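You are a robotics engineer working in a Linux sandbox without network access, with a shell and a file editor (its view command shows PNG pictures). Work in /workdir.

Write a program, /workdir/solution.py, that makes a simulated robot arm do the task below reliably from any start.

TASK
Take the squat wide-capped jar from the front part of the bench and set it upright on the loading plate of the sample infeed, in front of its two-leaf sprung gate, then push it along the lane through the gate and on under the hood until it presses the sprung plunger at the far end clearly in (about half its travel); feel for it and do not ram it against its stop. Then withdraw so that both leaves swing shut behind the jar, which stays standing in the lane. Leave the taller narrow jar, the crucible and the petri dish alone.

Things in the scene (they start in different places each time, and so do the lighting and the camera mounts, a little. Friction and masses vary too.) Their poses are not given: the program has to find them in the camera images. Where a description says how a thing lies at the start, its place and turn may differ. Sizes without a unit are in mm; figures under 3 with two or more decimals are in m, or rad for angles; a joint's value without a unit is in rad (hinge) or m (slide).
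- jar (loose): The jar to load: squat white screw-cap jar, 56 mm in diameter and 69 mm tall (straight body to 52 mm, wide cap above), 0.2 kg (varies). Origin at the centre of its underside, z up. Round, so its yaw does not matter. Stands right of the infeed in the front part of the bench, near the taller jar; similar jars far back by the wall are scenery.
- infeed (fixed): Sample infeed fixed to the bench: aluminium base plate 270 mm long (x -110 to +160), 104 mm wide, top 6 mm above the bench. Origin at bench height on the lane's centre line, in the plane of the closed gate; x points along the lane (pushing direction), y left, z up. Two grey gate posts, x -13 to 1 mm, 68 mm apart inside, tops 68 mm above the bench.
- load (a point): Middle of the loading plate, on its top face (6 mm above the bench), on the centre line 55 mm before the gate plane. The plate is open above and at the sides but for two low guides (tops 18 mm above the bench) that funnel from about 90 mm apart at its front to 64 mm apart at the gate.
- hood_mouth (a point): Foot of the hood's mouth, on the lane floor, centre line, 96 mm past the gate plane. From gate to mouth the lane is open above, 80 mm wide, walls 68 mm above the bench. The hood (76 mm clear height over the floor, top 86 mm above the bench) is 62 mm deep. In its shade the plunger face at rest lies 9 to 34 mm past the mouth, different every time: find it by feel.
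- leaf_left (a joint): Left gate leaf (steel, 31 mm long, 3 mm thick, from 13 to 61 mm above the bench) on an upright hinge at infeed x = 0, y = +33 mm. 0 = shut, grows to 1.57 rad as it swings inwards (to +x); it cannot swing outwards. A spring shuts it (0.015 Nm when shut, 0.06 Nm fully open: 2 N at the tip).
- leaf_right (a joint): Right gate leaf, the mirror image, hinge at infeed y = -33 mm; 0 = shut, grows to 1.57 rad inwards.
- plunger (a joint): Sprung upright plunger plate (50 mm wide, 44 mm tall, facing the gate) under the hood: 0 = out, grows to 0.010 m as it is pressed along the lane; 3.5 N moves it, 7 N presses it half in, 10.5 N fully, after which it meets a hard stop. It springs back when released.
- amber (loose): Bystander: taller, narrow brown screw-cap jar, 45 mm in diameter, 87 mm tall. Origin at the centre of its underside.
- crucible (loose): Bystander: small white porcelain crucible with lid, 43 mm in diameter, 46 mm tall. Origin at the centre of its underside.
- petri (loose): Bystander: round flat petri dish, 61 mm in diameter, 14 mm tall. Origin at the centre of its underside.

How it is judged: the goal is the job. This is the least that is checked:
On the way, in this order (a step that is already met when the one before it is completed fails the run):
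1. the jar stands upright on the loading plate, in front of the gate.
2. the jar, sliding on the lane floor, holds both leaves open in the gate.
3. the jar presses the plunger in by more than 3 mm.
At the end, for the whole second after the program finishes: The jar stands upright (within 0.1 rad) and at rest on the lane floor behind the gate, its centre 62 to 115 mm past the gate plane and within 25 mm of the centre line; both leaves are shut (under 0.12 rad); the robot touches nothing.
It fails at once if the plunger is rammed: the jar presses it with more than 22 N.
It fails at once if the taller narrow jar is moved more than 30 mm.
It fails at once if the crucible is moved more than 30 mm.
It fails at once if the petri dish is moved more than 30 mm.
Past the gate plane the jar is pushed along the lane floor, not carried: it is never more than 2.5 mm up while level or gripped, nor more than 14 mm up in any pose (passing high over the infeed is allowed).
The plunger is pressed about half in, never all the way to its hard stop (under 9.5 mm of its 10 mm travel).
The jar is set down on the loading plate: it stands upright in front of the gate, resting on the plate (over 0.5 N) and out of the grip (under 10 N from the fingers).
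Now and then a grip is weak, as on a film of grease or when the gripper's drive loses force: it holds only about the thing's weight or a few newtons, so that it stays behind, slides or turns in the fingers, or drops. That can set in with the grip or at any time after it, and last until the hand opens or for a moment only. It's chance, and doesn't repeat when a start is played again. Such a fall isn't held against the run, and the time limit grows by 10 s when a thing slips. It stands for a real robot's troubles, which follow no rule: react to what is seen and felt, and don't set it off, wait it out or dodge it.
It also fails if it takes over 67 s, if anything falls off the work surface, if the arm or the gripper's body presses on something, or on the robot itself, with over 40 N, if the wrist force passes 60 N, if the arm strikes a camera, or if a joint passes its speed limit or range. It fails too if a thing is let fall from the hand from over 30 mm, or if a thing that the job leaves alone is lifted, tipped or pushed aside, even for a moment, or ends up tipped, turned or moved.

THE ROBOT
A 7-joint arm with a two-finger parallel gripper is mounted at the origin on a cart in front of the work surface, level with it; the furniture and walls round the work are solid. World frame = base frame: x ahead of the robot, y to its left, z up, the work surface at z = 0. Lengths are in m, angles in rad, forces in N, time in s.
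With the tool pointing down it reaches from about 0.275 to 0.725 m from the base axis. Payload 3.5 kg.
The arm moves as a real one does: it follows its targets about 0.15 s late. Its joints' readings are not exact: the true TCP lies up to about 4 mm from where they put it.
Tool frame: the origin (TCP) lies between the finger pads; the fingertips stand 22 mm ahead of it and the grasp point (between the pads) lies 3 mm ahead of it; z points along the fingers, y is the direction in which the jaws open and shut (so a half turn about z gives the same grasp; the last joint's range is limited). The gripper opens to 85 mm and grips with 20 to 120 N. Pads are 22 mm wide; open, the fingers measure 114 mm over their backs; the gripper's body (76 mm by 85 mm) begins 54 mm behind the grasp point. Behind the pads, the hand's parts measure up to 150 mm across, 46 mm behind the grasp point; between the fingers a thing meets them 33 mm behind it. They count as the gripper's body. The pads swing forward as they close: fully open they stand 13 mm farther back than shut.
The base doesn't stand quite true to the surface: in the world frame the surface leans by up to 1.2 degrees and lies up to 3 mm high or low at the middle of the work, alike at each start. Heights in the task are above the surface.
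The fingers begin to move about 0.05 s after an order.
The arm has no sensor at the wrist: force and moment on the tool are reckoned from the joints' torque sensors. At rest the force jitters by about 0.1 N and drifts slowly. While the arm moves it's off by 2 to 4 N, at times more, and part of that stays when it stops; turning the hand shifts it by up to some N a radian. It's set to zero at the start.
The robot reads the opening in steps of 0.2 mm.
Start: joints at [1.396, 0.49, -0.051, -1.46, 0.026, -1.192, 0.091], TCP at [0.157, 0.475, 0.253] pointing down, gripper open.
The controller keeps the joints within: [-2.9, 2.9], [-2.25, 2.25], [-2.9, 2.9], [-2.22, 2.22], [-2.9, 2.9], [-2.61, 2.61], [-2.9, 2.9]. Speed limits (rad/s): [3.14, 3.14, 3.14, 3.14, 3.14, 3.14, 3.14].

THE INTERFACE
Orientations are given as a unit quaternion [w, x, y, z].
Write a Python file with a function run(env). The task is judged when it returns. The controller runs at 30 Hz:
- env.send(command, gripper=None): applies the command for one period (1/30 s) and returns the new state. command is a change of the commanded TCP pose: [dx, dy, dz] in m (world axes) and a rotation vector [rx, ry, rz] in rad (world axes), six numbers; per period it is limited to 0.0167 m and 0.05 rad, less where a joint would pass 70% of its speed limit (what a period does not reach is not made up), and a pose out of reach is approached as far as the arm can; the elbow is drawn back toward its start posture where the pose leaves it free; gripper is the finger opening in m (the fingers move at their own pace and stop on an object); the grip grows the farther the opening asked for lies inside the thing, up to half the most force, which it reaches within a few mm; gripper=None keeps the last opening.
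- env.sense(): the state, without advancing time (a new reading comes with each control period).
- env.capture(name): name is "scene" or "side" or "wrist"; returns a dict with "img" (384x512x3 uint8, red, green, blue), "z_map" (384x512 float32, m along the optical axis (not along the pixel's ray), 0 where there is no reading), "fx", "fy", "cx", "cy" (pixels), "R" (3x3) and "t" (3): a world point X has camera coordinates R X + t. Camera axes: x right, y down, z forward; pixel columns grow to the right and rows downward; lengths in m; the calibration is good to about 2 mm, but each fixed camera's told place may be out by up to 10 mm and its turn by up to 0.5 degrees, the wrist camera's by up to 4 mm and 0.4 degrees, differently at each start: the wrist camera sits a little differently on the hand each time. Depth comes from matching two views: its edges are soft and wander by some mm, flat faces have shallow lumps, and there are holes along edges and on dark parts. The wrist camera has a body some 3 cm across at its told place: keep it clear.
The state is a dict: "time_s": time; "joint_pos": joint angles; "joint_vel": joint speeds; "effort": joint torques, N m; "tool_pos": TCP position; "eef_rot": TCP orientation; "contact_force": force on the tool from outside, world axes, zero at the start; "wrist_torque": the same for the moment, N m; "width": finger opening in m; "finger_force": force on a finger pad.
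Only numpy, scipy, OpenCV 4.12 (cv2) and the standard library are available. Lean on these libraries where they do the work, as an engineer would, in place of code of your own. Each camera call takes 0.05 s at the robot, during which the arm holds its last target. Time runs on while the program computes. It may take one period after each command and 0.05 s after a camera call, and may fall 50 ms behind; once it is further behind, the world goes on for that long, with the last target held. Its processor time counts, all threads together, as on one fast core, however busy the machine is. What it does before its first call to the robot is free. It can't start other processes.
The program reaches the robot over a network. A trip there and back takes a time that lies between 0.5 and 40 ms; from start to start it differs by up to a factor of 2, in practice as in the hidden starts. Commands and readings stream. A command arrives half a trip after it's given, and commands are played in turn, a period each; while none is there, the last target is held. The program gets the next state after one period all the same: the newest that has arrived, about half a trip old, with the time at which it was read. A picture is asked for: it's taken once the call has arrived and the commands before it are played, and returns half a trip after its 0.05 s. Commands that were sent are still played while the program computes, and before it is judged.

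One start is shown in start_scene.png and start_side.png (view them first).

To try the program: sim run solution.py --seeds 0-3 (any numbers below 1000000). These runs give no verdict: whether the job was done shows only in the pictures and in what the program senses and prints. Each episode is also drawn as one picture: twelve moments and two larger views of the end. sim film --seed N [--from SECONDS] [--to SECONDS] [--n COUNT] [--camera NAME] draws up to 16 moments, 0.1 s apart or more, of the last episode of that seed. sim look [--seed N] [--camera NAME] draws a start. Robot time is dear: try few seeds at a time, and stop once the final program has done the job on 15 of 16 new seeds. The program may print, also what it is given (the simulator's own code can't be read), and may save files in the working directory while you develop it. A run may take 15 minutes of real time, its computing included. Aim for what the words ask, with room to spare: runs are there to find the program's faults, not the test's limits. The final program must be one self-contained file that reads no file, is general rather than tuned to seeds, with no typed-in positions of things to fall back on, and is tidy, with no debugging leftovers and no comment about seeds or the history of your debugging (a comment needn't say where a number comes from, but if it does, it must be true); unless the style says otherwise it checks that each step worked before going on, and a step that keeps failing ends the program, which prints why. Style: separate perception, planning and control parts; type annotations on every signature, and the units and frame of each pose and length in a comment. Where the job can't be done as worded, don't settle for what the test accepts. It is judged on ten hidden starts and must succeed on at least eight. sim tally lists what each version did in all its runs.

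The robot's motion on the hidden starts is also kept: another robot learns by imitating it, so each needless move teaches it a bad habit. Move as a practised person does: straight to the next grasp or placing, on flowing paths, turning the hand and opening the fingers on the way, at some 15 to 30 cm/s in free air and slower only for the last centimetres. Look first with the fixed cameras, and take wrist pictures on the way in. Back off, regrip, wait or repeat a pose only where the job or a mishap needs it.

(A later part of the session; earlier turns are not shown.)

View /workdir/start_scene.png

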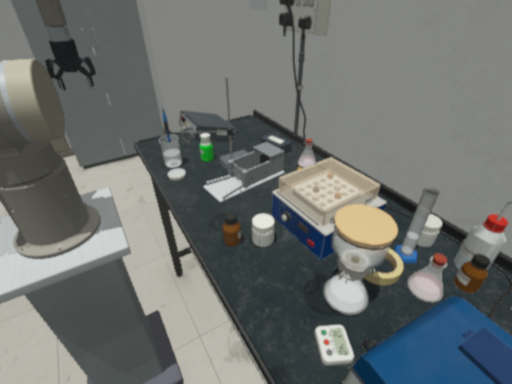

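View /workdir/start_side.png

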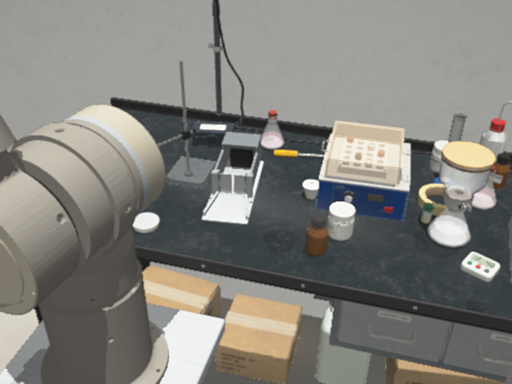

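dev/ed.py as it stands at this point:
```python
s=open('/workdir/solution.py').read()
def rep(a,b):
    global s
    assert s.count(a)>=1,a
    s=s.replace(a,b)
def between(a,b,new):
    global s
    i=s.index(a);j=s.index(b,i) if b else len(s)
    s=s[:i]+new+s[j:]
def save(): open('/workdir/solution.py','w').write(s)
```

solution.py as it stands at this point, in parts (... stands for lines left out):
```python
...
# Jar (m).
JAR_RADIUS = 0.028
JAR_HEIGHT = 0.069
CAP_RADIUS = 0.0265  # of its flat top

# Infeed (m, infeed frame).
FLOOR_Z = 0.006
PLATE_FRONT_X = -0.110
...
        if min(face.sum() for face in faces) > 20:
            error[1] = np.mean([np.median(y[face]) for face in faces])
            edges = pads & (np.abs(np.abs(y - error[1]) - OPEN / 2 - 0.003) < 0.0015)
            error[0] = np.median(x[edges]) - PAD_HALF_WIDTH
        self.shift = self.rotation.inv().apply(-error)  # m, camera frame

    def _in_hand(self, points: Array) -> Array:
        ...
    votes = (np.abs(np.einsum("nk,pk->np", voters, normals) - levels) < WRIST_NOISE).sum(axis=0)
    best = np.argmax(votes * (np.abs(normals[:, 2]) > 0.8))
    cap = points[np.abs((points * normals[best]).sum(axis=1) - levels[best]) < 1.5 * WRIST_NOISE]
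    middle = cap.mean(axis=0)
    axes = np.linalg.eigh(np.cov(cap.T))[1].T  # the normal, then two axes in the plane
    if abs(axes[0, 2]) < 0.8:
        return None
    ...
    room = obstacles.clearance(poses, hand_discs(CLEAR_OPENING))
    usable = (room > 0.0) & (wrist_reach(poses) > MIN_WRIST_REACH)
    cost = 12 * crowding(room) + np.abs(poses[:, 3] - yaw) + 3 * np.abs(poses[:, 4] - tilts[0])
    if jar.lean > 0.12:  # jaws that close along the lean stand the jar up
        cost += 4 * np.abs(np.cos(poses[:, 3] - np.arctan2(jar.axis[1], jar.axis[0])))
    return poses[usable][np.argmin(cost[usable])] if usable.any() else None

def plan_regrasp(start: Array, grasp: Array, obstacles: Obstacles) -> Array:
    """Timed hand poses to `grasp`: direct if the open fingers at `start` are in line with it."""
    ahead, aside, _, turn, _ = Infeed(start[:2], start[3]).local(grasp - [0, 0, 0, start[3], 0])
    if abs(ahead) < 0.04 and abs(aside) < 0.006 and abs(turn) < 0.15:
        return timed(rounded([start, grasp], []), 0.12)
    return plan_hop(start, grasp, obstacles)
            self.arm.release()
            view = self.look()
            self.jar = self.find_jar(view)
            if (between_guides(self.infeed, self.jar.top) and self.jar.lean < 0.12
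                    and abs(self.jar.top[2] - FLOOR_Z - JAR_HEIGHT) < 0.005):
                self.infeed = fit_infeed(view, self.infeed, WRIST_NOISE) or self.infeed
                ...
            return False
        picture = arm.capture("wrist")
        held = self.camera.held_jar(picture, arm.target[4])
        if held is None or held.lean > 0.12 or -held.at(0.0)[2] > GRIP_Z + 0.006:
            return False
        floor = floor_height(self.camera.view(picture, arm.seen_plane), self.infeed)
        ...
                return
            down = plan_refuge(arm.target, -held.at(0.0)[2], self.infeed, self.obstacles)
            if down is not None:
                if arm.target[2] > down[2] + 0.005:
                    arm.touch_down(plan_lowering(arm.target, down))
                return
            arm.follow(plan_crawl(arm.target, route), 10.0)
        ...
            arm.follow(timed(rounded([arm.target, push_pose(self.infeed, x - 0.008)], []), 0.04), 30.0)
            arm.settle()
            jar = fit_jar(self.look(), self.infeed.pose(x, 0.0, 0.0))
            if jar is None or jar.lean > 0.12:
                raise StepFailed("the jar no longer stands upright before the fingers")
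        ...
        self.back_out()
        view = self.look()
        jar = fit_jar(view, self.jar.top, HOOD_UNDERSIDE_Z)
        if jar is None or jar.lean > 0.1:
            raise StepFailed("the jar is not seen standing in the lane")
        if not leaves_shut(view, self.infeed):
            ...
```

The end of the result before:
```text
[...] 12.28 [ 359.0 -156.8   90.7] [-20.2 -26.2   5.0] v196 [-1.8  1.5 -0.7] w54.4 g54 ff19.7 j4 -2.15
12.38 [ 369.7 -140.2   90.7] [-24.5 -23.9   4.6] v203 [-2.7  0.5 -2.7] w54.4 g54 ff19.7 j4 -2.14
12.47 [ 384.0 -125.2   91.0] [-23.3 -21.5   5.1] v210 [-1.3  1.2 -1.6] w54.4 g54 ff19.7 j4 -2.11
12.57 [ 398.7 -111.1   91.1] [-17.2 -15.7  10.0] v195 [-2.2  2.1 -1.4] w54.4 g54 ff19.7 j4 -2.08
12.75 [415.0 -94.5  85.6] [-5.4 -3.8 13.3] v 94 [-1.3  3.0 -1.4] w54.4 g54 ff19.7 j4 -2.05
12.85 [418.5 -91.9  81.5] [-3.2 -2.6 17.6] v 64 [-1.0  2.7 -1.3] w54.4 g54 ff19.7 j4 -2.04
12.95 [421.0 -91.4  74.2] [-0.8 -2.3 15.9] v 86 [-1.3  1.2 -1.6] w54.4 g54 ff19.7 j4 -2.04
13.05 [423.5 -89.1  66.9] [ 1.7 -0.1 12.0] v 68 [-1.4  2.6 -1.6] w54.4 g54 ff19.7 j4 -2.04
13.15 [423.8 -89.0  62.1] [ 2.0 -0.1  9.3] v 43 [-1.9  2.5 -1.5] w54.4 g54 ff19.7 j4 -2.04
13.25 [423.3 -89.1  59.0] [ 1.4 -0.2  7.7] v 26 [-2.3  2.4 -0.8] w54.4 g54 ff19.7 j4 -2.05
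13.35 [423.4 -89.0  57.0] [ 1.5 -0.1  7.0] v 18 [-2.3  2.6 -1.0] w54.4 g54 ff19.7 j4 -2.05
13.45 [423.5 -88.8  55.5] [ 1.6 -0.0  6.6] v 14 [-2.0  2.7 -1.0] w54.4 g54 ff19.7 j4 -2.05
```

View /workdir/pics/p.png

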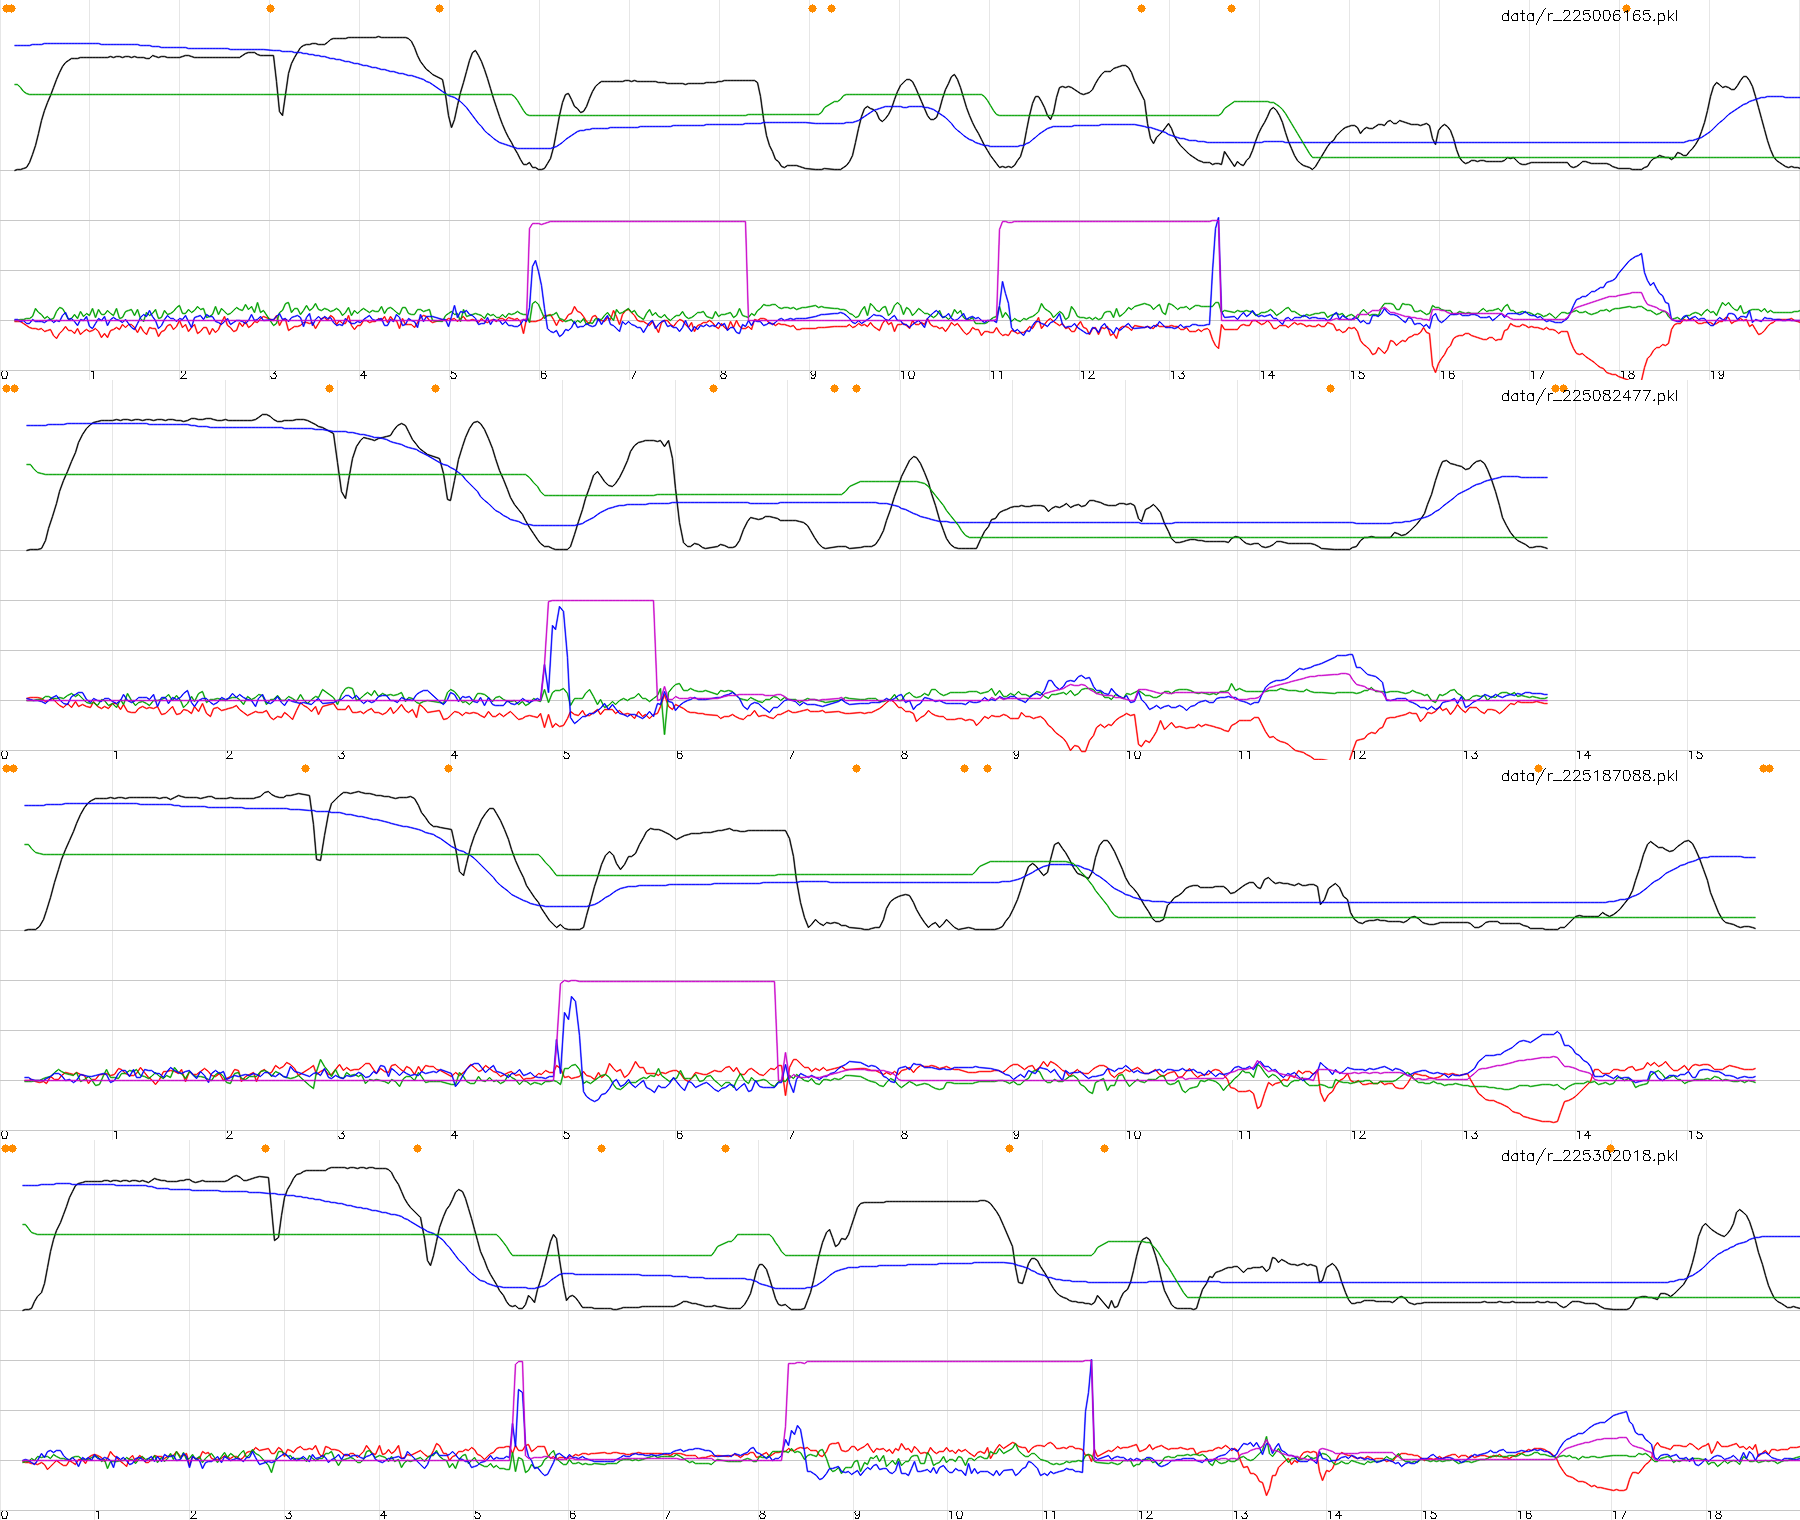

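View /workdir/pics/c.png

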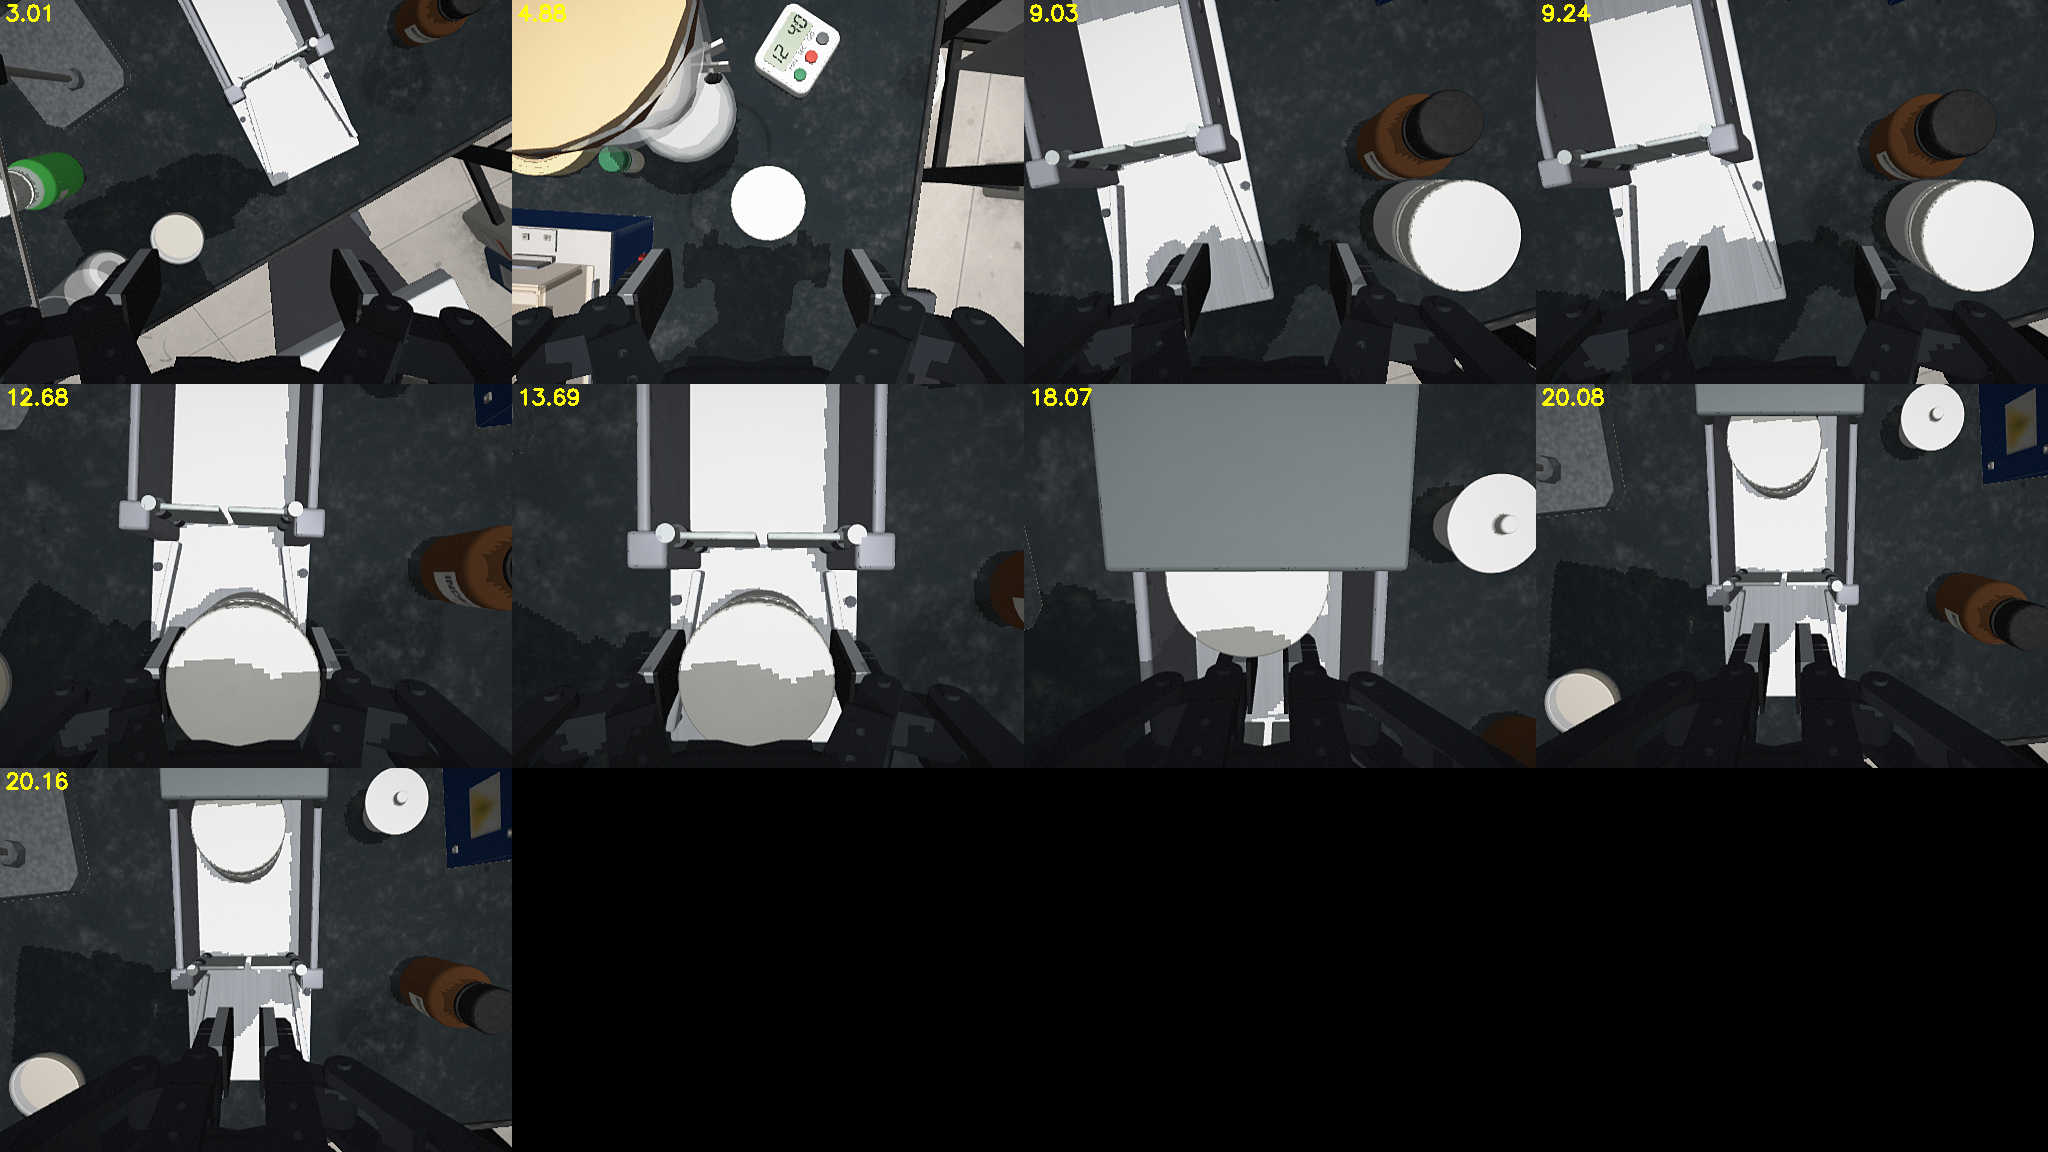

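```bash
cd /workdir; PYTHONPATH=dev python3 - <<'E'
from ed import *
rep('''    middle = cap.mean(axis=0)
''','''    if len(cap) < 40:
        return None
    middle = cap.mean(axis=0)
''')
rep("            error[0] = np.median(x[edges]) - PAD_HALF_WIDTH\n","            error[0] = np.median(x[edges]) - PAD_HALF_WIDTH if edges.any() else 0.0\n")
rep('''    ahead, aside, _, turn, _ = Infeed(start[:2], start[3]).local(grasp - [0, 0, 0, start[3], 0])
    if abs(ahead) < 0.04 and abs(aside) < 0.006 and abs(turn) < 0.15:''','''    ahead, aside, _ = Rotation.from_euler("z", -start[3]).apply(grasp[:3] - start[:3])  # m, hand frame
    if abs(ahead) < 0.04 and abs(aside) < 0.006 and abs(grasp[3] - start[3]) < 0.15:''')
rep("                if arm.target[2] > down[2] + 0.005:\n","                if arm.target[2] > down[2] + 0.005 and arm.state[\"finger_force\"] > 1.0:  # still hanging\n")
rep("if jar is None or jar.lean > 0.1:","if jar is None or jar.lean > UPRIGHT:")
rep("jar.lean > 0.12","jar.lean > UPRIGHT");rep("jar.lean < 0.12","jar.lean < UPRIGHT");rep("held.lean > 0.12","held.lean > UPRIGHT")
rep("CAP_RADIUS = 0.0265  # of its flat top\n","CAP_RADIUS = 0.0265  # of its flat top\nUPRIGHT = 0.1  # rad of lean, at most\n")
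save()
E
python3 - <<'E'
import pickle
from solution import *
log,caps=pickle.load(open('data/r_225006165.pkl','rb'))
w=WristCamera(caps[0][1],log[0][0]);pl=w.view(caps[2][1]).plane
for n,c,s in caps[2:]:
    v=w.view(c,pl);P=v.points[v.solid];m=(P[:,2]>.083)&(P[:,2]<.093)&(np.hypot(P[:,0]-.44,P[:,1]+.22)<.06)
    if m.sum()>30: print(s['time_s'],m.sum(),np.round(np.array(cv2.minEnclosingCircle(P[m,:2].astype('f')*1000)[0]),1))
E
awk 'length>110{print FILENAME": "FNR": "length}' solution.py; cat solution.py
```

```text
3.0083 93 [ 433.7 -232.7]
9.0333 802 [ 438.1 -238.3]
9.2417 788 [ 438.  -238.3]
20.0833 389 [ 438.2 -235.7]
20.1583 385 [ 438.1 -235.3]
solution.py: 302: 111
solution.py: 932: 111
"""Load the squat jar into the sample infeed and push it home against the plunger.

Lengths are in m, angles in rad, forces in N, times in s.  The frames are:
  world   the robot's base frame.
  bench   the world frame levelled on the bench top: z is the height above it.
  infeed  the bench frame moved to the middle of the gate, x along the lane.
  hand    origin at the TCP, x towards the wrist camera, z back along the fingers
          (so up when the fingers point down), y along the jaws.
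A hand pose is [x, y, z, yaw, tilt]: the TCP in the bench frame, the heading of
the hand's x axis, and how far the fingers swing from straight down towards it.
"""
from __future__ import annotations

from dataclasses import dataclass
from typing import Any, Callable

import cv2
import numpy as np
from scipy import fft
from scipy.optimize import least_squares
from scipy.spatial.transform import Rotation

Array = np.ndarray
Record = dict[str, Any]  # a state or a picture, as the robot returns it

# Jar (m).
JAR_RADIUS = 0.028
JAR_HEIGHT = 0.069
CAP_RADIUS = 0.0265  # of its flat top
UPRIGHT = 0.1  # rad of lean, at most

# Infeed (m, infeed frame).
FLOOR_Z = 0.006
PLATE_FRONT_X = -0.110
PLATE_HALF_WIDTH = 0.052
LOAD_X = -0.055
GUIDE_TOP_Z = 0.018
HOOD_UNDERSIDE_Z = 0.082
FIRST_TOUCH_X = 0.077  # range of the jar's centre on meeting the plunger
LAST_TOUCH_X = 0.102
INFEED_BOXES = np.array([  # left half; x, y and z ranges
    [[-0.013, 0.001], [0.034, 0.048], [0.006, 0.068]],  # post
    [[-0.0015, 0.0015], [0.000, 0.034], [0.013, 0.061]],  # shut leaf
    [[0.001, 0.158], [0.040, 0.044], [0.006, 0.068]],  # wall
    [[0.096, 0.158], [0.040, 0.044], [0.068, 0.086]],  # hood side
    [[0.096, 0.158], [-0.044, 0.044], [0.082, 0.086]],  # hood roof
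])
PLUNGER_PRELOAD = 3.5  # N
PLUNGER_RATE = 700.0  # N/m
PRESS_DEPTH = 0.005  # m, half the plunger's travel

# Robot.
PERIOD = 1 / 30  # s
MAX_REACH = 0.70  # m from the base axis to the TCP, world frame
MIN_WRIST_REACH = 0.33  # m from the base axis to the wrist, with the hand low over the bench
WRIST_LENGTH = 0.27  # m from the TCP back to the wrist
OPEN = 0.085  # m between the pads
PAD_HALF_WIDTH = 0.011  # m, hand x
TIP_LENGTH = 0.022  # m from the TCP to the shut fingertips
PAD_GIVE = 0.0005  # m that the pads yield under the plunger's load
FLIP = Rotation.from_euler("x", np.pi)  # between the hand frame and the tool frame

# How the job is done.
GRIP_Z = 0.048  # m, TCP above the jar's underside
HOVER_Z = 0.115  # m, bench frame: the fingers clear both jars and the infeed
LOOK_Z = 0.19  # m, bench frame: the wrist camera overlooks the jar's surroundings
CARRY_Z = 0.044  # m, bench frame, the jar's underside: should it drop, the fingers pass over it
OVERTRAVEL = 0.004  # m that a setting down may go on if no touch is felt
PUSH_Z = 0.054  # m, bench frame: tips low on the jar, knuckles above the posts
PUSH_REACH = 0.0385  # m from the TCP to the centre of the jar it pushes
FEEL_FROM_X = FIRST_TOUCH_X - 0.013  # m, infeed frame
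TILT = 0.12  # rad: only the fingertips meet the jar when they push it
STEEP_TILT = 0.25  # rad: leans the hand away from tall things behind the jar
CLEAR_OPENING = 2 * JAR_RADIUS + 0.020  # m
RELEASE_OPENING = 2 * JAR_RADIUS + 0.012  # m
GRIP_OPENING = 2 * JAR_RADIUS - 0.0019  # m: a light grip, which gives way if the jar is knocked
PUSH_OPENING = 0.012  # m: the two pad edges keep the round jar centred
LEAST_GRIP = 12.0  # N on a pad
FREE_SPEED = 0.28  # m/s
CARRY_SPEED = 0.22  # m/s
PUSH_SPEED = 0.09  # m/s
FEEL_SPEED = 0.016  # m/s
FEEL_COAST = 0.002  # m that the lagging hand runs on from that speed
TOUCH_SPEED = 0.011  # m/s
ACCELERATION = 0.7  # m/s^2
LIFT_OFF_PERIODS = 8  # from ordering a lift until the jar is off the bench
ATTEMPTS = 4


class StepFailed(Exception):
    """A step of the job cannot be completed; the message says why."""


# ======================================================================
# Perception
# ======================================================================

WRIST_NOISE = 0.0015  # m, of the wrist camera's points
FIXED_NOISE = 0.003  # m, of a fixed camera's points
CELL = 0.004  # m, top-down grids
GRID_ORIGIN = np.array([0.2, -0.7])  # m, bench frame
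GRID_SHAPE = (160, 288)


@dataclass
class View:
    """One depth picture as points."""
    points: Array  # (n, 3) m, bench frame
    pale: Array  # (n,) white or light grey
    solid: Array  # (n,) on a surface: no blurred depth edge, no part of the hand
    plane: Array  # bench top in the world frame: z = plane . (x, y, 1), m


@dataclass
class Infeed:
    """Where the infeed stands."""
    origin: Array  # (2,) m, bench frame
    yaw: float  # rad, bench frame

    def axes(self) -> Array:
        """Rows are the infeed's x and y axes in the bench frame."""
        c, s = np.cos(self.yaw), np.sin(self.yaw)
        return np.array([[c, s], [-s, c]])

    def local(self, points: Array) -> Array:
        """Bench frame to infeed frame (m); columns after x and y are kept."""
        out = np.array(points, dtype=float)
        out[..., :2] = turned(out[..., :2] - self.origin, self.axes())
        return out

    def pose(self, x: float, y: float, z: float, tilt: float = 0.0) -> Array:
        """Hand pose (bench frame) facing along the lane at x, y, z (m, infeed frame)."""
        return np.r_[self.origin + np.array([x, y]) @ self.axes(), z, self.yaw, tilt]


@dataclass
class Jar:
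    """The jar as seen by its cap, in the frame of the points it was fitted to."""
    top: Array  # (3,) m, centre of the cap
    axis: Array  # (3,) unit vector from the underside to the cap

    @property
    def lean(self) -> float:
        """Angle from upright (rad)."""
        return float(np.arccos(min(self.axis[2], 1.0)))

    def at(self, height: float) -> Array:
        """Point (m) on the axis at `height` (m) above the underside."""
        return self.top - (JAR_HEIGHT - height) * self.axis


def turned(points: Array, matrix: Array) -> Array:
    """`matrix` applied to each of `points`, on one thread, as all threads' time counts."""
    if points.size == 0:
        return points
    return cv2.transform(points.reshape(-1, 1, points.shape[-1]), matrix).reshape(points.shape)


def tool_rotation(state: Record) -> Rotation:
    """Orientation of the tool in the world frame."""
    return Rotation.from_quat(np.roll(state["eef_rot"], -1))


def levelling(plane: Array) -> tuple[Rotation, Array]:
    """Rotation and origin (m) of the bench frame in the world frame."""
    return Rotation.from_rotvec([plane[1], -plane[0], 0.0]), np.array([0.0, 0.0, plane[2]])


def camera_points(picture: Record, stride: int) -> tuple[Array, Array, Array]:
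    """Points (m, camera frame) of every `stride`-th pixel, with pale and off-edge flags."""
    depth = picture["z_map"]
    square = np.ones((3, 3), np.uint8)
    jump = cv2.dilate(depth, square) - cv2.erode(np.where(depth > 0, depth, np.float32(9)), square)
    rows, cols = (stride * i for i in np.nonzero(depth[::stride, ::stride] > 0))
    z = depth[rows, cols].astype(float)
    points = np.column_stack([(cols - picture["cx"]) / picture["fx"] * z,
                              (rows - picture["cy"]) / picture["fy"] * z, z])
    hsv = cv2.cvtColor(picture["img"], cv2.COLOR_RGB2HSV)[rows, cols]
    return points, (hsv[:, 1] < 70) & (hsv[:, 2] > 60), jump[rows, cols] < 7 * z / picture["fx"]


def fit_bench(points: Array) -> Array:
    """Plane z = plane . (x, y, 1) of the bench top under `points` (m, world frame)."""
    points = points[(np.abs(points[:, 2]) < 0.04) & (points[:, 0] > 0.25) & (points[:, 0] < 0.75)
                    & (np.abs(points[:, 1]) < 0.6)]
    if len(points) < 200:
        raise StepFailed("the bench top is not in view")
    points = points[::1 + len(points) // 3000]
    design = np.c_[points[:, :2], np.ones(len(points))]
    near = np.ones(len(points), bool)
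    for band in (0.012, 0.006, 0.004, 0.003, 0.002, 0.002):
        plane = np.linalg.lstsq(design[near], points[near, 2], rcond=None)[0]
        near = np.abs(design @ plane - points[:, 2]) < band
    return plane


def make_view(picture: Record, points: Array, pale: Array, solid: Array,
              plane: Array | None = None) -> View:
    """Level `points` (m, camera frame) on `plane`, or on the bench top they show."""
    world = turned(points - picture["t"], np.transpose(picture["R"]))
    if plane is None:
        plane = fit_bench(world[solid])
    rotation, origin = levelling(plane)
    return View(turned(world - origin, rotation.as_matrix().T), pale, solid, plane)


def fixed_view(picture: Record) -> View:
    """The bench as a fixed camera shows it."""
    return make_view(picture, *camera_points(picture, 1))


class WristCamera:
    """Reads wrist pictures, with the camera's place corrected by the sight of the pads."""

    def __init__(self, picture: Record, state: Record) -> None:
        """`picture` and `state` are taken at rest with the fingers fully open."""
        camera = Rotation.from_matrix(picture["R"]).inv()
        hand = tool_rotation(state) * FLIP
        self.rotation = hand.inv() * camera  # camera in the hand frame
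        self.origin = hand.inv().apply(-camera.apply(picture["t"]) - state["tool_pos"])  # m
        x, y, z = self._in_hand(camera_points(picture, 1)[0]).T
        pads = (z > 0.005) & (z < 0.022) & (np.abs(x) < 0.02) & (np.abs(np.abs(y) - OPEN / 2) < 0.012)
        faces = [pads & (np.abs(x) < 0.004) & (side * y > 0) for side in (1, -1)]
        error = np.zeros(3)  # m, hand frame
        if min(face.sum() for face in faces) > 20:
            error[1] = np.mean([np.median(y[face]) for face in faces])
            edges = pads & (np.abs(np.abs(y - error[1]) - OPEN / 2 - 0.003) < 0.0015)
            error[0] = np.median(x[edges]) - PAD_HALF_WIDTH if edges.any() else 0.0
        self.shift = self.rotation.inv().apply(-error)  # m, camera frame

    def _in_hand(self, points: Array) -> Array:
        """Camera frame to hand frame (m)."""
        return turned(points, self.rotation.as_matrix()) + self.origin

    def view(self, picture: Record, plane: Array | None = None) -> View:
        """The bench as the wrist camera shows it."""
        points, pale, solid = camera_points(picture, 2)
        points += self.shift
        x, y, z = self._in_hand(points).T
        own = (np.abs(x) < 0.045) & (np.abs(y) < 0.10) & (z > -0.045)
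        return make_view(picture, points, pale, solid & ~own, plane)

    def held_jar(self, picture: Record, tilt: float) -> Jar | None:
        """The jar between the fingers, if any, in the hand frame with its `tilt` (rad) undone."""
        points, pale, _ = camera_points(picture, 3)
        points = turned(self._in_hand(points[pale] + self.shift), Rotation.from_euler("y", -tilt).as_matrix())
        x, y, z = points.T
        return fit_cap(points[(np.abs(x) < 0.045) & (np.abs(y) < 0.026) & (z > -0.03) & (z < 0.04)])


def cells(points: Array) -> tuple[Array, Array]:
    """Grid rows and columns of `points` (m, bench frame), clipped to the grid."""
    index = np.rint((points[..., :2] - GRID_ORIGIN) / CELL).astype(int)
    return np.clip(index[..., 0], 0, GRID_SHAPE[0] - 1), np.clip(index[..., 1], 0, GRID_SHAPE[1] - 1)


def occupancy(points: Array) -> Array:
    """Top-down grid that is 1 where there are `points` (m, bench frame)."""
    grid = np.zeros(GRID_SHAPE, np.float32)
    grid[cells(points)] = 1.0
    return grid


def cell_centres() -> Array:
    """Centres (m, bench frame) of all grid cells, shape GRID_SHAPE + (2,)."""
    return GRID_ORIGIN + CELL * np.moveaxis(np.indices(GRID_SHAPE), 0, -1)


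def kernel_offsets(radius: float) -> Array:
    """Offsets (m) of the cells of a square filter kernel that spans +-`radius` (m)."""
    half = round(radius / CELL)
    return CELL * (np.moveaxis(np.indices((2 * half + 1,) * 2), 0, -1) - half)


def correlate(grid: Array, kernel: Array) -> Array:
    """Score of `kernel` centred on every cell of `grid`."""
    return cv2.filter2D(grid, -1, kernel.astype(np.float32), borderType=cv2.BORDER_CONSTANT)


def infeed_template(yaw: float) -> Array:
    """Spectra of the weights that walls, roofs, plates and tall things get at `yaw` (rad)."""
    offsets = -CELL * np.stack(np.meshgrid(*(fft.fftfreq(n, 1 / n) for n in GRID_SHAPE), indexing="ij"), -1)
    x, y = np.moveaxis(Infeed(np.zeros(2), yaw).local(offsets), -1, 0)
    y = np.abs(y)
    around = (x > -0.12) & (x < 0.165) & (y < 0.065)
    wall = (x > -0.015) & (x < 0.16) & (y < 0.05) & ((y > 0.034) | (x < 0.007))
    roof = (x > 0.092) & (x < 0.16) & (y < 0.047)
    plate = (x > -0.11) & (x < -0.015) & (y < 0.052)
    weights = [2.0 * wall - (around & ~wall & ~roof), 2.0 * roof - around, 0.5 * plate, -2.0 * around]
    return fft.rfft2(np.array(weights, np.float32))


INFEED_TEMPLATES = {yaw: infeed_template(yaw) for yaw in np.linspace(-0.8, 0.8, 21)}


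def search_infeed(view: View) -> Infeed:
    """Best top-down match of the infeed's walls, hood and open plate anywhere in reach."""
    points, pale = view.points[view.solid], view.pale[view.solid]
    z = points[:, 2]
    kinds = [(z > 0.03) & (z < 0.074), (z > 0.078) & (z < 0.094), pale & (z > -0.004) & (z < 0.016), z > 0.10]
    spectra = fft.rfft2(np.array([occupancy(points[kind]) for kind in kinds]))
    scores = np.array([fft.irfft2((spectra * template).sum(axis=0)) for template in INFEED_TEMPLATES.values()])
    centres = cell_centres()
    scores[:, np.linalg.norm(centres, axis=-1) > MAX_REACH] = -np.inf
    turn, row, col = np.unravel_index(scores.argmax(), scores.shape)
    return Infeed(centres[row, col], list(INFEED_TEMPLATES)[turn])


def infeed_distance(points: Array) -> Array:
    """Signed distance (m) of `points` (m, infeed frame) from the infeed's upper parts."""
    folded = np.column_stack([points[:, 0], np.abs(points[:, 1]), points[:, 2]])[:, None]
    gap = np.maximum(INFEED_BOXES[..., 0] - folded, folded - INFEED_BOXES[..., 1])
    outside = np.sqrt((np.maximum(gap, 0) ** 2).sum(axis=2))
    return (outside + np.minimum(gap.max(axis=2), 0)).min(axis=1)


def fit_infeed(view: View, guess: Infeed, noise: float) -> Infeed | None:
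    """Fit the infeed near `guess` to a view with `noise` (m); None if it is not there."""
    raised = view.points[(view.points[:, 2] > 0.052) & (view.points[:, 2] < 0.095)]
    pose = np.r_[guess.origin, guess.yaw]
    for margin, scale in ((0.025, 0.006), (0.007, noise)):
        x, y, _ = Infeed(pose[:2], pose[2]).local(raised).T
        points = raised[(x > -0.013 - margin) & (x < 0.15) & (np.abs(y) < 0.048 + margin)]
        if len(points) < 80:
            return None
        points = points[::1 + len(points) // 400]
        fit = least_squares(lambda p: infeed_distance(Infeed(p[:2], p[2]).local(points)), pose,
                            loss="cauchy", f_scale=scale, x_scale=[1, 1, 15], max_nfev=10, ftol=1e-3)
< truncated lines 336-791 >
...ey do."""
        def tighten() -> bool:
            """Order a little less while the fingers have arrived and the grip is too light."""
            gripped = self.state["finger_force"] > LEAST_GRIP
            if not gripped and self.state["width"] < GRIP_OPENING + 0.0006:
                self.opening -= 0.0001
            return gripped and self.state["width"] < 2 * JAR_RADIUS

        return self.hold(tighten, 1.0)

    def touch_down(self, poses: Array) -> None:
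        """Follow `poses` down until the surface is felt under the jar, and let go."""
        self.follow(poses, go_on=lambda: self.jolt()[2] < 5.0)
        self.opening = RELEASE_OPENING
        self.stop_descending()

    def release(self) -> None:
        """Open the fingers until they are clear of the jar."""
        self.opening = max(self.opening, RELEASE_OPENING)
        if not any(self.hold(lambda: self.state["width"] > 2 * JAR_RADIUS + 0.004, 0.5) for _ in range(2)):
            raise StepFailed("the fingers do not open")


# ======================================================================
# The job
# ======================================================================

class Job:
    """The steps of the job, each checked before the next, and what is known of the scene."""

    def __init__(self, env: Any) -> None:
        """Calibrate the wrist camera; find infeed, jar and obstacles with a fixed camera."""
        self.arm = Arm(env)
        self.camera = WristCamera(self.arm.capture("wrist"), self.arm.state)
        for name in ("side", "scene"):
            view = fixed_view(self.arm.capture(name))
            infeed = fit_infeed(view, search_infeed(view), FIXED_NOISE)
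            place = search_jar(view, infeed) if infeed else None
            if place is not None:
                break
        else:
            raise StepFailed("neither fixed camera shows both the infeed and the jar")
        self.infeed = infeed
        self.jar = Jar(np.r_[place, JAR_HEIGHT], np.array([0.0, 0.0, 1.0]))  # bench frame
        self.clutter = obstacle_points(view, place)  # m, bench frame
        self.obstacles = Obstacles(self.clutter)
        self.edge_x = bench_edge(view)  # m, bench frame
        self.arm.level_on(view.plane)

    def do(self) -> None:
        """Do the whole job."""
        self.load()
        self.get_behind()
        self.push_through_gate()
        self.press_plunger()
        self.withdraw()

    def look(self) -> View:
        """Take a wrist picture."""
        return self.camera.view(self.arm.capture("wrist"), self.arm.seen_plane)

    def travel(self, poses: Array, where: str) -> None:
        """Follow the hand `poses` through what should be free air."""
        if not self.arm.follow(poses):
            raise StepFailed(f"the hand met something {where}")

    def load(self) -> None:
        """Get the jar on to the loading plate, taking it again after any slip."""
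        in_place = self.approach()
        for _ in range(ATTEMPTS):
            if in_place:
                self.carry()
            self.arm.release()
            view = self.look()
            self.jar = self.find_jar(view)
            if (between_guides(self.infeed, self.jar.top) and self.jar.lean < UPRIGHT
                    and abs(self.jar.top[2] - FLOOR_Z - JAR_HEIGHT) < 0.005):
                self.infeed = fit_infeed(view, self.infeed, WRIST_NOISE) or self.infeed
                return
            print("The jar is not on the loading plate yet: taking it again.")
            yaw = np.clip(self.arm.target[3], self.infeed.yaw - 0.7, self.infeed.yaw + 0.7)
            grasp = plan_grasp(self.jar, self.obstacles, yaw, 1.2)
            if grasp is None:
                raise StepFailed("there is no room for the fingers round the jar")
            self.arm.opening = CLEAR_OPENING
            in_place = self.arm.follow(plan_regrasp(self.arm.target, grasp, self.obstacles), 12.0)
        raise StepFailed(f"the jar did not reach the loading plate in {ATTEMPTS} attempts")

    def approach(self) -> bool:
        """Bring the open fingers round the jar, refining infeed and jar on the way."""
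        arm = self.arm
        grasp = plan_grasp(self.jar, self.obstacles, self.infeed.yaw, np.pi / 2)
        if grasp is None:
            raise StepFailed("there is no room for the fingers round the jar")
        poses = plan_approach(arm.target, self.infeed, grasp)
        over_infeed = int(np.argmax(self.infeed.local(poses)[:, 1] < 0.02))
        over_jar = int(np.argmax(poses[:, 2] < LOOK_Z - 0.03))
        arm.opening = CLEAR_OPENING
        self.travel(poses[:over_infeed // 2], "on its way to the bench")
        arm.cancel_sag()
        self.travel(poses[over_infeed // 2:over_infeed], "on its way to the bench")

        view = self.camera.view(arm.capture("wrist"))
        self.travel(poses[over_infeed:over_infeed + 1], "above the infeed")
        grasp[:3] += self.refine_infeed(view)
        poses[over_infeed + 1:] = retarget(poses[over_infeed + 1:], grasp, over_jar - over_infeed)
        self.travel(poses[over_infeed + 1:over_jar], "on its way to the jar")

        view = self.look()
        jar = fit_jar(view, self.jar.top)
        if jar is None:
            return False
        self.travel(poses[over_jar:over_jar + 1], "above the jar")
        self.obstacles = Obstacles(np.vstack([self.clutter, obstacle_points(view, jar.top)]))
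        grasp = plan_grasp(jar, self.obstacles, grasp[3], 0.12, (grasp[4], STEEP_TILT))
        return grasp is not None and arm.follow(retarget(poses[over_jar + 1:], grasp, 9), 12.0)

    def refine_infeed(self, view: View) -> Array:
        """Take bench and infeed from a wrist `view`; return the fixed camera's error (m)."""
        infeed = fit_infeed(view, self.infeed, WRIST_NOISE)
        if infeed is None:
            raise StepFailed("the wrist camera does not confirm the infeed")
        shift = np.r_[infeed.origin - self.infeed.origin, 0.0]  # m, bench frame
        self.infeed, self.arm.seen_plane = infeed, view.plane
        self.jar.top += shift
        self.edge_x += shift[0]
        self.clutter = np.vstack([self.clutter + shift, obstacle_points(view, self.jar.top)])
        return shift

    def carry(self) -> None:
        """Grip the jar and take it to the plate or, if it slips, set it down where that is safe."""
        arm = self.arm
        arm.opening = GRIP_OPENING
        arm.step(arm.target)
        route = plan_carry(arm.target, self.infeed, self.obstacles, self.edge_x)
        if not arm.squeeze():
            print("The fingers did not get a grip on the jar.")
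        elif not self.follow_route(route):
            print("The jar slipped in the fingers or met something.")
            self.put_down(route)

    def follow_route(self, route: Array) -> bool:
        """Carry along the hand poses `route` until the jar touches the plate; False if it slips."""
        arm = self.arm
        if not arm.follow(route[:LIFT_OFF_PERIODS], 35.0):  # closing pads press the jar on the bench
            return False
        least = 0.7 * max(arm.state["finger_force"], LEAST_GRIP)  # N; it falls as the jar slides out
        over_plate = int(np.flatnonzero(route[:, 2] > route[-1, 2] + 0.028)[-1])
        if not arm.follow(route[LIFT_OFF_PERIODS:over_plate], go_on=lambda: arm.state["finger_force"] > least):
            return False
        picture = arm.capture("wrist")
        held = self.camera.held_jar(picture, arm.target[4])
        if held is None or held.lean > UPRIGHT or -held.at(0.0)[2] > GRIP_Z + 0.006:
            return False
        floor = floor_height(self.camera.view(picture, arm.seen_plane), self.infeed)
        arm.seen_plane = arm.seen_plane + [0.0, 0.0, floor - FLOOR_Z]
        goal = raised(route[-1], FLOOR_Z - held.at(0.0)[2] - OVERTRAVEL)
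        arm.touch_down(retarget(route[over_plate:], goal, 8))
        return True

    def put_down(self, route: Array) -> None:
        """Set a slipped jar down under the hand or, failing that, at the end of its `route`."""
        arm = self.arm
        for _ in range(2):
            arm.stop_descending()
            arm.settle()
            held = self.camera.held_jar(arm.capture("wrist"), arm.target[4])
            if held is None or held.top[2] < 0.003 - TIP_LENGTH:  # it has left the fingers
                return
            down = plan_refuge(arm.target, -held.at(0.0)[2], self.infeed, self.obstacles)
            if down is not None:
                if arm.target[2] > down[2] + 0.005 and arm.state["finger_force"] > 1.0:  # still hanging
                    arm.touch_down(plan_lowering(arm.target, down))
                return
            arm.follow(plan_crawl(arm.target, route), 10.0)
        raise StepFailed("the slipped jar cannot be set down safely")

    def find_jar(self, view: View) -> Jar:
        """The jar (bench frame): in the wrist `view`, else from above, else by a fixed camera."""
        arm = self.arm
        jar = fit_jar(view, arm.target) or fit_jar(view, search_jar(view, self.infeed))
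        for camera in (None, "scene", "side"):
            if jar is not None:
                break
            lookout = raised(arm.target, LOOK_Z)
            if camera is None:
                self.travel(timed(rounded([arm.target, lookout], []), FREE_SPEED), "while rising")
            else:
                place = search_jar(fixed_view(arm.capture(camera)), self.infeed)
                if place is None:
                    continue
                lookout[:2] = place
                self.travel(plan_hop(arm.target, lookout, self.obstacles), "on its way to the jar")
            arm.settle()
            view = self.look()
            jar = fit_jar(view, search_jar(view, self.infeed))
        if jar is None:
            raise StepFailed("no camera shows the jar standing; it may have fallen over")
        return jar

    def get_behind(self) -> None:
        """Draw the fingers back past the jar, closing them as its curve makes room."""
        arm = self.arm
        x, y, _ = self.infeed.local(self.jar.top)
        behind = push_pose(self.infeed, x - 0.010, y)

        def close_in() -> bool:
            """Narrow the opening as far as the hand's place allows."""
            arm.opening = min(arm.opening, opening_behind(x - self.infeed.local(arm.pose())[0]))
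            return True

        if abs(self.infeed.local(arm.target)[1] - y) < 0.008 and arm.target[2] < HOVER_Z:
            poses = timed(rounded([arm.target, behind], []), FREE_SPEED)
        else:
            poses = plan_hop(arm.target, behind, self.obstacles)
        if not (arm.follow(poses, go_on=close_in)
                and arm.hold(lambda: close_in() and arm.state["width"] < PUSH_OPENING + 0.020, 1.0)):
            raise StepFailed("the fingers cannot close behind the jar")
        arm.opening = PUSH_OPENING

    def push_through_gate(self) -> None:
        """Slide the jar through the gate to just short of where the plunger may be."""
        arm = self.arm
        for _ in range(ATTEMPTS):
            x = self.infeed.local(arm.target)[0] + PUSH_REACH
            centred = push_pose(self.infeed, min(x + 0.04, FEEL_FROM_X - 0.002))
            path = rounded([arm.target, centred, push_pose(self.infeed, FEEL_FROM_X)], [0.02])
            speeds = np.minimum(PUSH_SPEED, 0.04 + 3 * path_length(path))
            if arm.follow(timed(path, speeds, end_speed=FEEL_SPEED)):
                return
            print("The jar jammed in the gate: easing off and trying again.")
            x = self.infeed.local(arm.target)[0] + PUSH_REACH
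            arm.follow(timed(rounded([arm.target, push_pose(self.infeed, x - 0.008)], []), 0.04), 30.0)
            arm.settle()
            jar = fit_jar(self.look(), self.infeed.pose(x, 0.0, 0.0))
            if jar is None or jar.lean > UPRIGHT:
                raise StepFailed("the jar no longer stands upright before the fingers")
        raise StepFailed("the jar keeps jamming in the gate")

    def press_plunger(self) -> None:
        """Creep on until the plunger's spring is felt, and press it half in."""
        arm = self.arm
        forward = self.infeed.axes()[0]
        travel: list[float] = []  # m, the jar's centre, infeed frame
        force: list[float] = []  # N, along the lane
        for x in np.arange(FEEL_FROM_X, LAST_TOUCH_X + 0.018, FEEL_SPEED * PERIOD)[1:]:
            arm.step(push_pose(self.infeed, x))
            travel.append(self.infeed.local(arm.pose())[0] + PUSH_REACH)
            force.append(-arm.state["contact_force"][:2] @ forward)
            touch = plunger_touch(np.array(travel[-32:]), np.array(force[-32:]))
            if touch is not None and travel[-1] + FEEL_COAST > touch[0] + PRESS_DEPTH + PAD_GIVE:
                arm.settle()
                load = -arm.state["contact_force"][:2] @ forward - touch[1]
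                if load > PLUNGER_PRELOAD + 0.002 * PLUNGER_RATE:
                    depth = self.infeed.local(arm.pose())[0] + PUSH_REACH - touch[0] - PAD_GIVE
                    print(f"Plunger felt with the jar at {touch[0] * 1000:.0f} mm, "
                          f"pressed {depth * 1000:.1f} mm with {load:.1f} N.")
                    self.jar.top[:2] = self.infeed.pose(touch[0], 0.0, 0.0)[:2]
                    return
            if force[-1] - min(force[-32:]) > 13.0:
                break
        self.back_out()
        raise StepFailed("the plunger's spring was not felt")

    def back_out(self) -> None:
        """Let the plunger out gently, then lift the fingers from the lane, as the gate is one-way."""
        arm = self.arm
        eased = arm.target - np.r_[0.013 * self.infeed.axes()[0], 0.0, 0.0, 0.0]
        clear = self.infeed.pose(-0.02, 0.0, HOVER_Z + 0.03, TILT)
        path = rounded([arm.target, eased, raised(eased, HOVER_Z), clear], [0.003, 0.03], 0.001)
        speeds = np.minimum(FREE_SPEED, 0.03 + 8 * np.maximum(path_length(path) - 0.015, 0.0))
        if not arm.follow(timed(path, speeds), 20.0):
            raise StepFailed("the fingers caught on leaving the lane")
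        arm.settle()

    def withdraw(self) -> None:
        """Leave the lane and make sure that the jar stands in it behind the shut gate."""
        self.back_out()
        view = self.look()
        jar = fit_jar(view, self.jar.top, HOOD_UNDERSIDE_Z)
        if jar is None or jar.lean > UPRIGHT:
            raise StepFailed("the jar is not seen standing in the lane")
        if not leaves_shut(view, self.infeed):
            raise StepFailed("the gate has not shut behind the jar")
        x, y, _ = self.infeed.local(jar.top) * 1000
        print(f"Done: the jar stands {x:.0f} mm past the shut gate, {y:+.0f} mm off the centre line.")


def run(env: Any) -> None:
    """Do the job, or print why it could not be finished."""
    cv2.setNumThreads(1)
    try:
        Job(env).do()
    except StepFailed as failure:
        print(f"Stopped: {failure}.")
```

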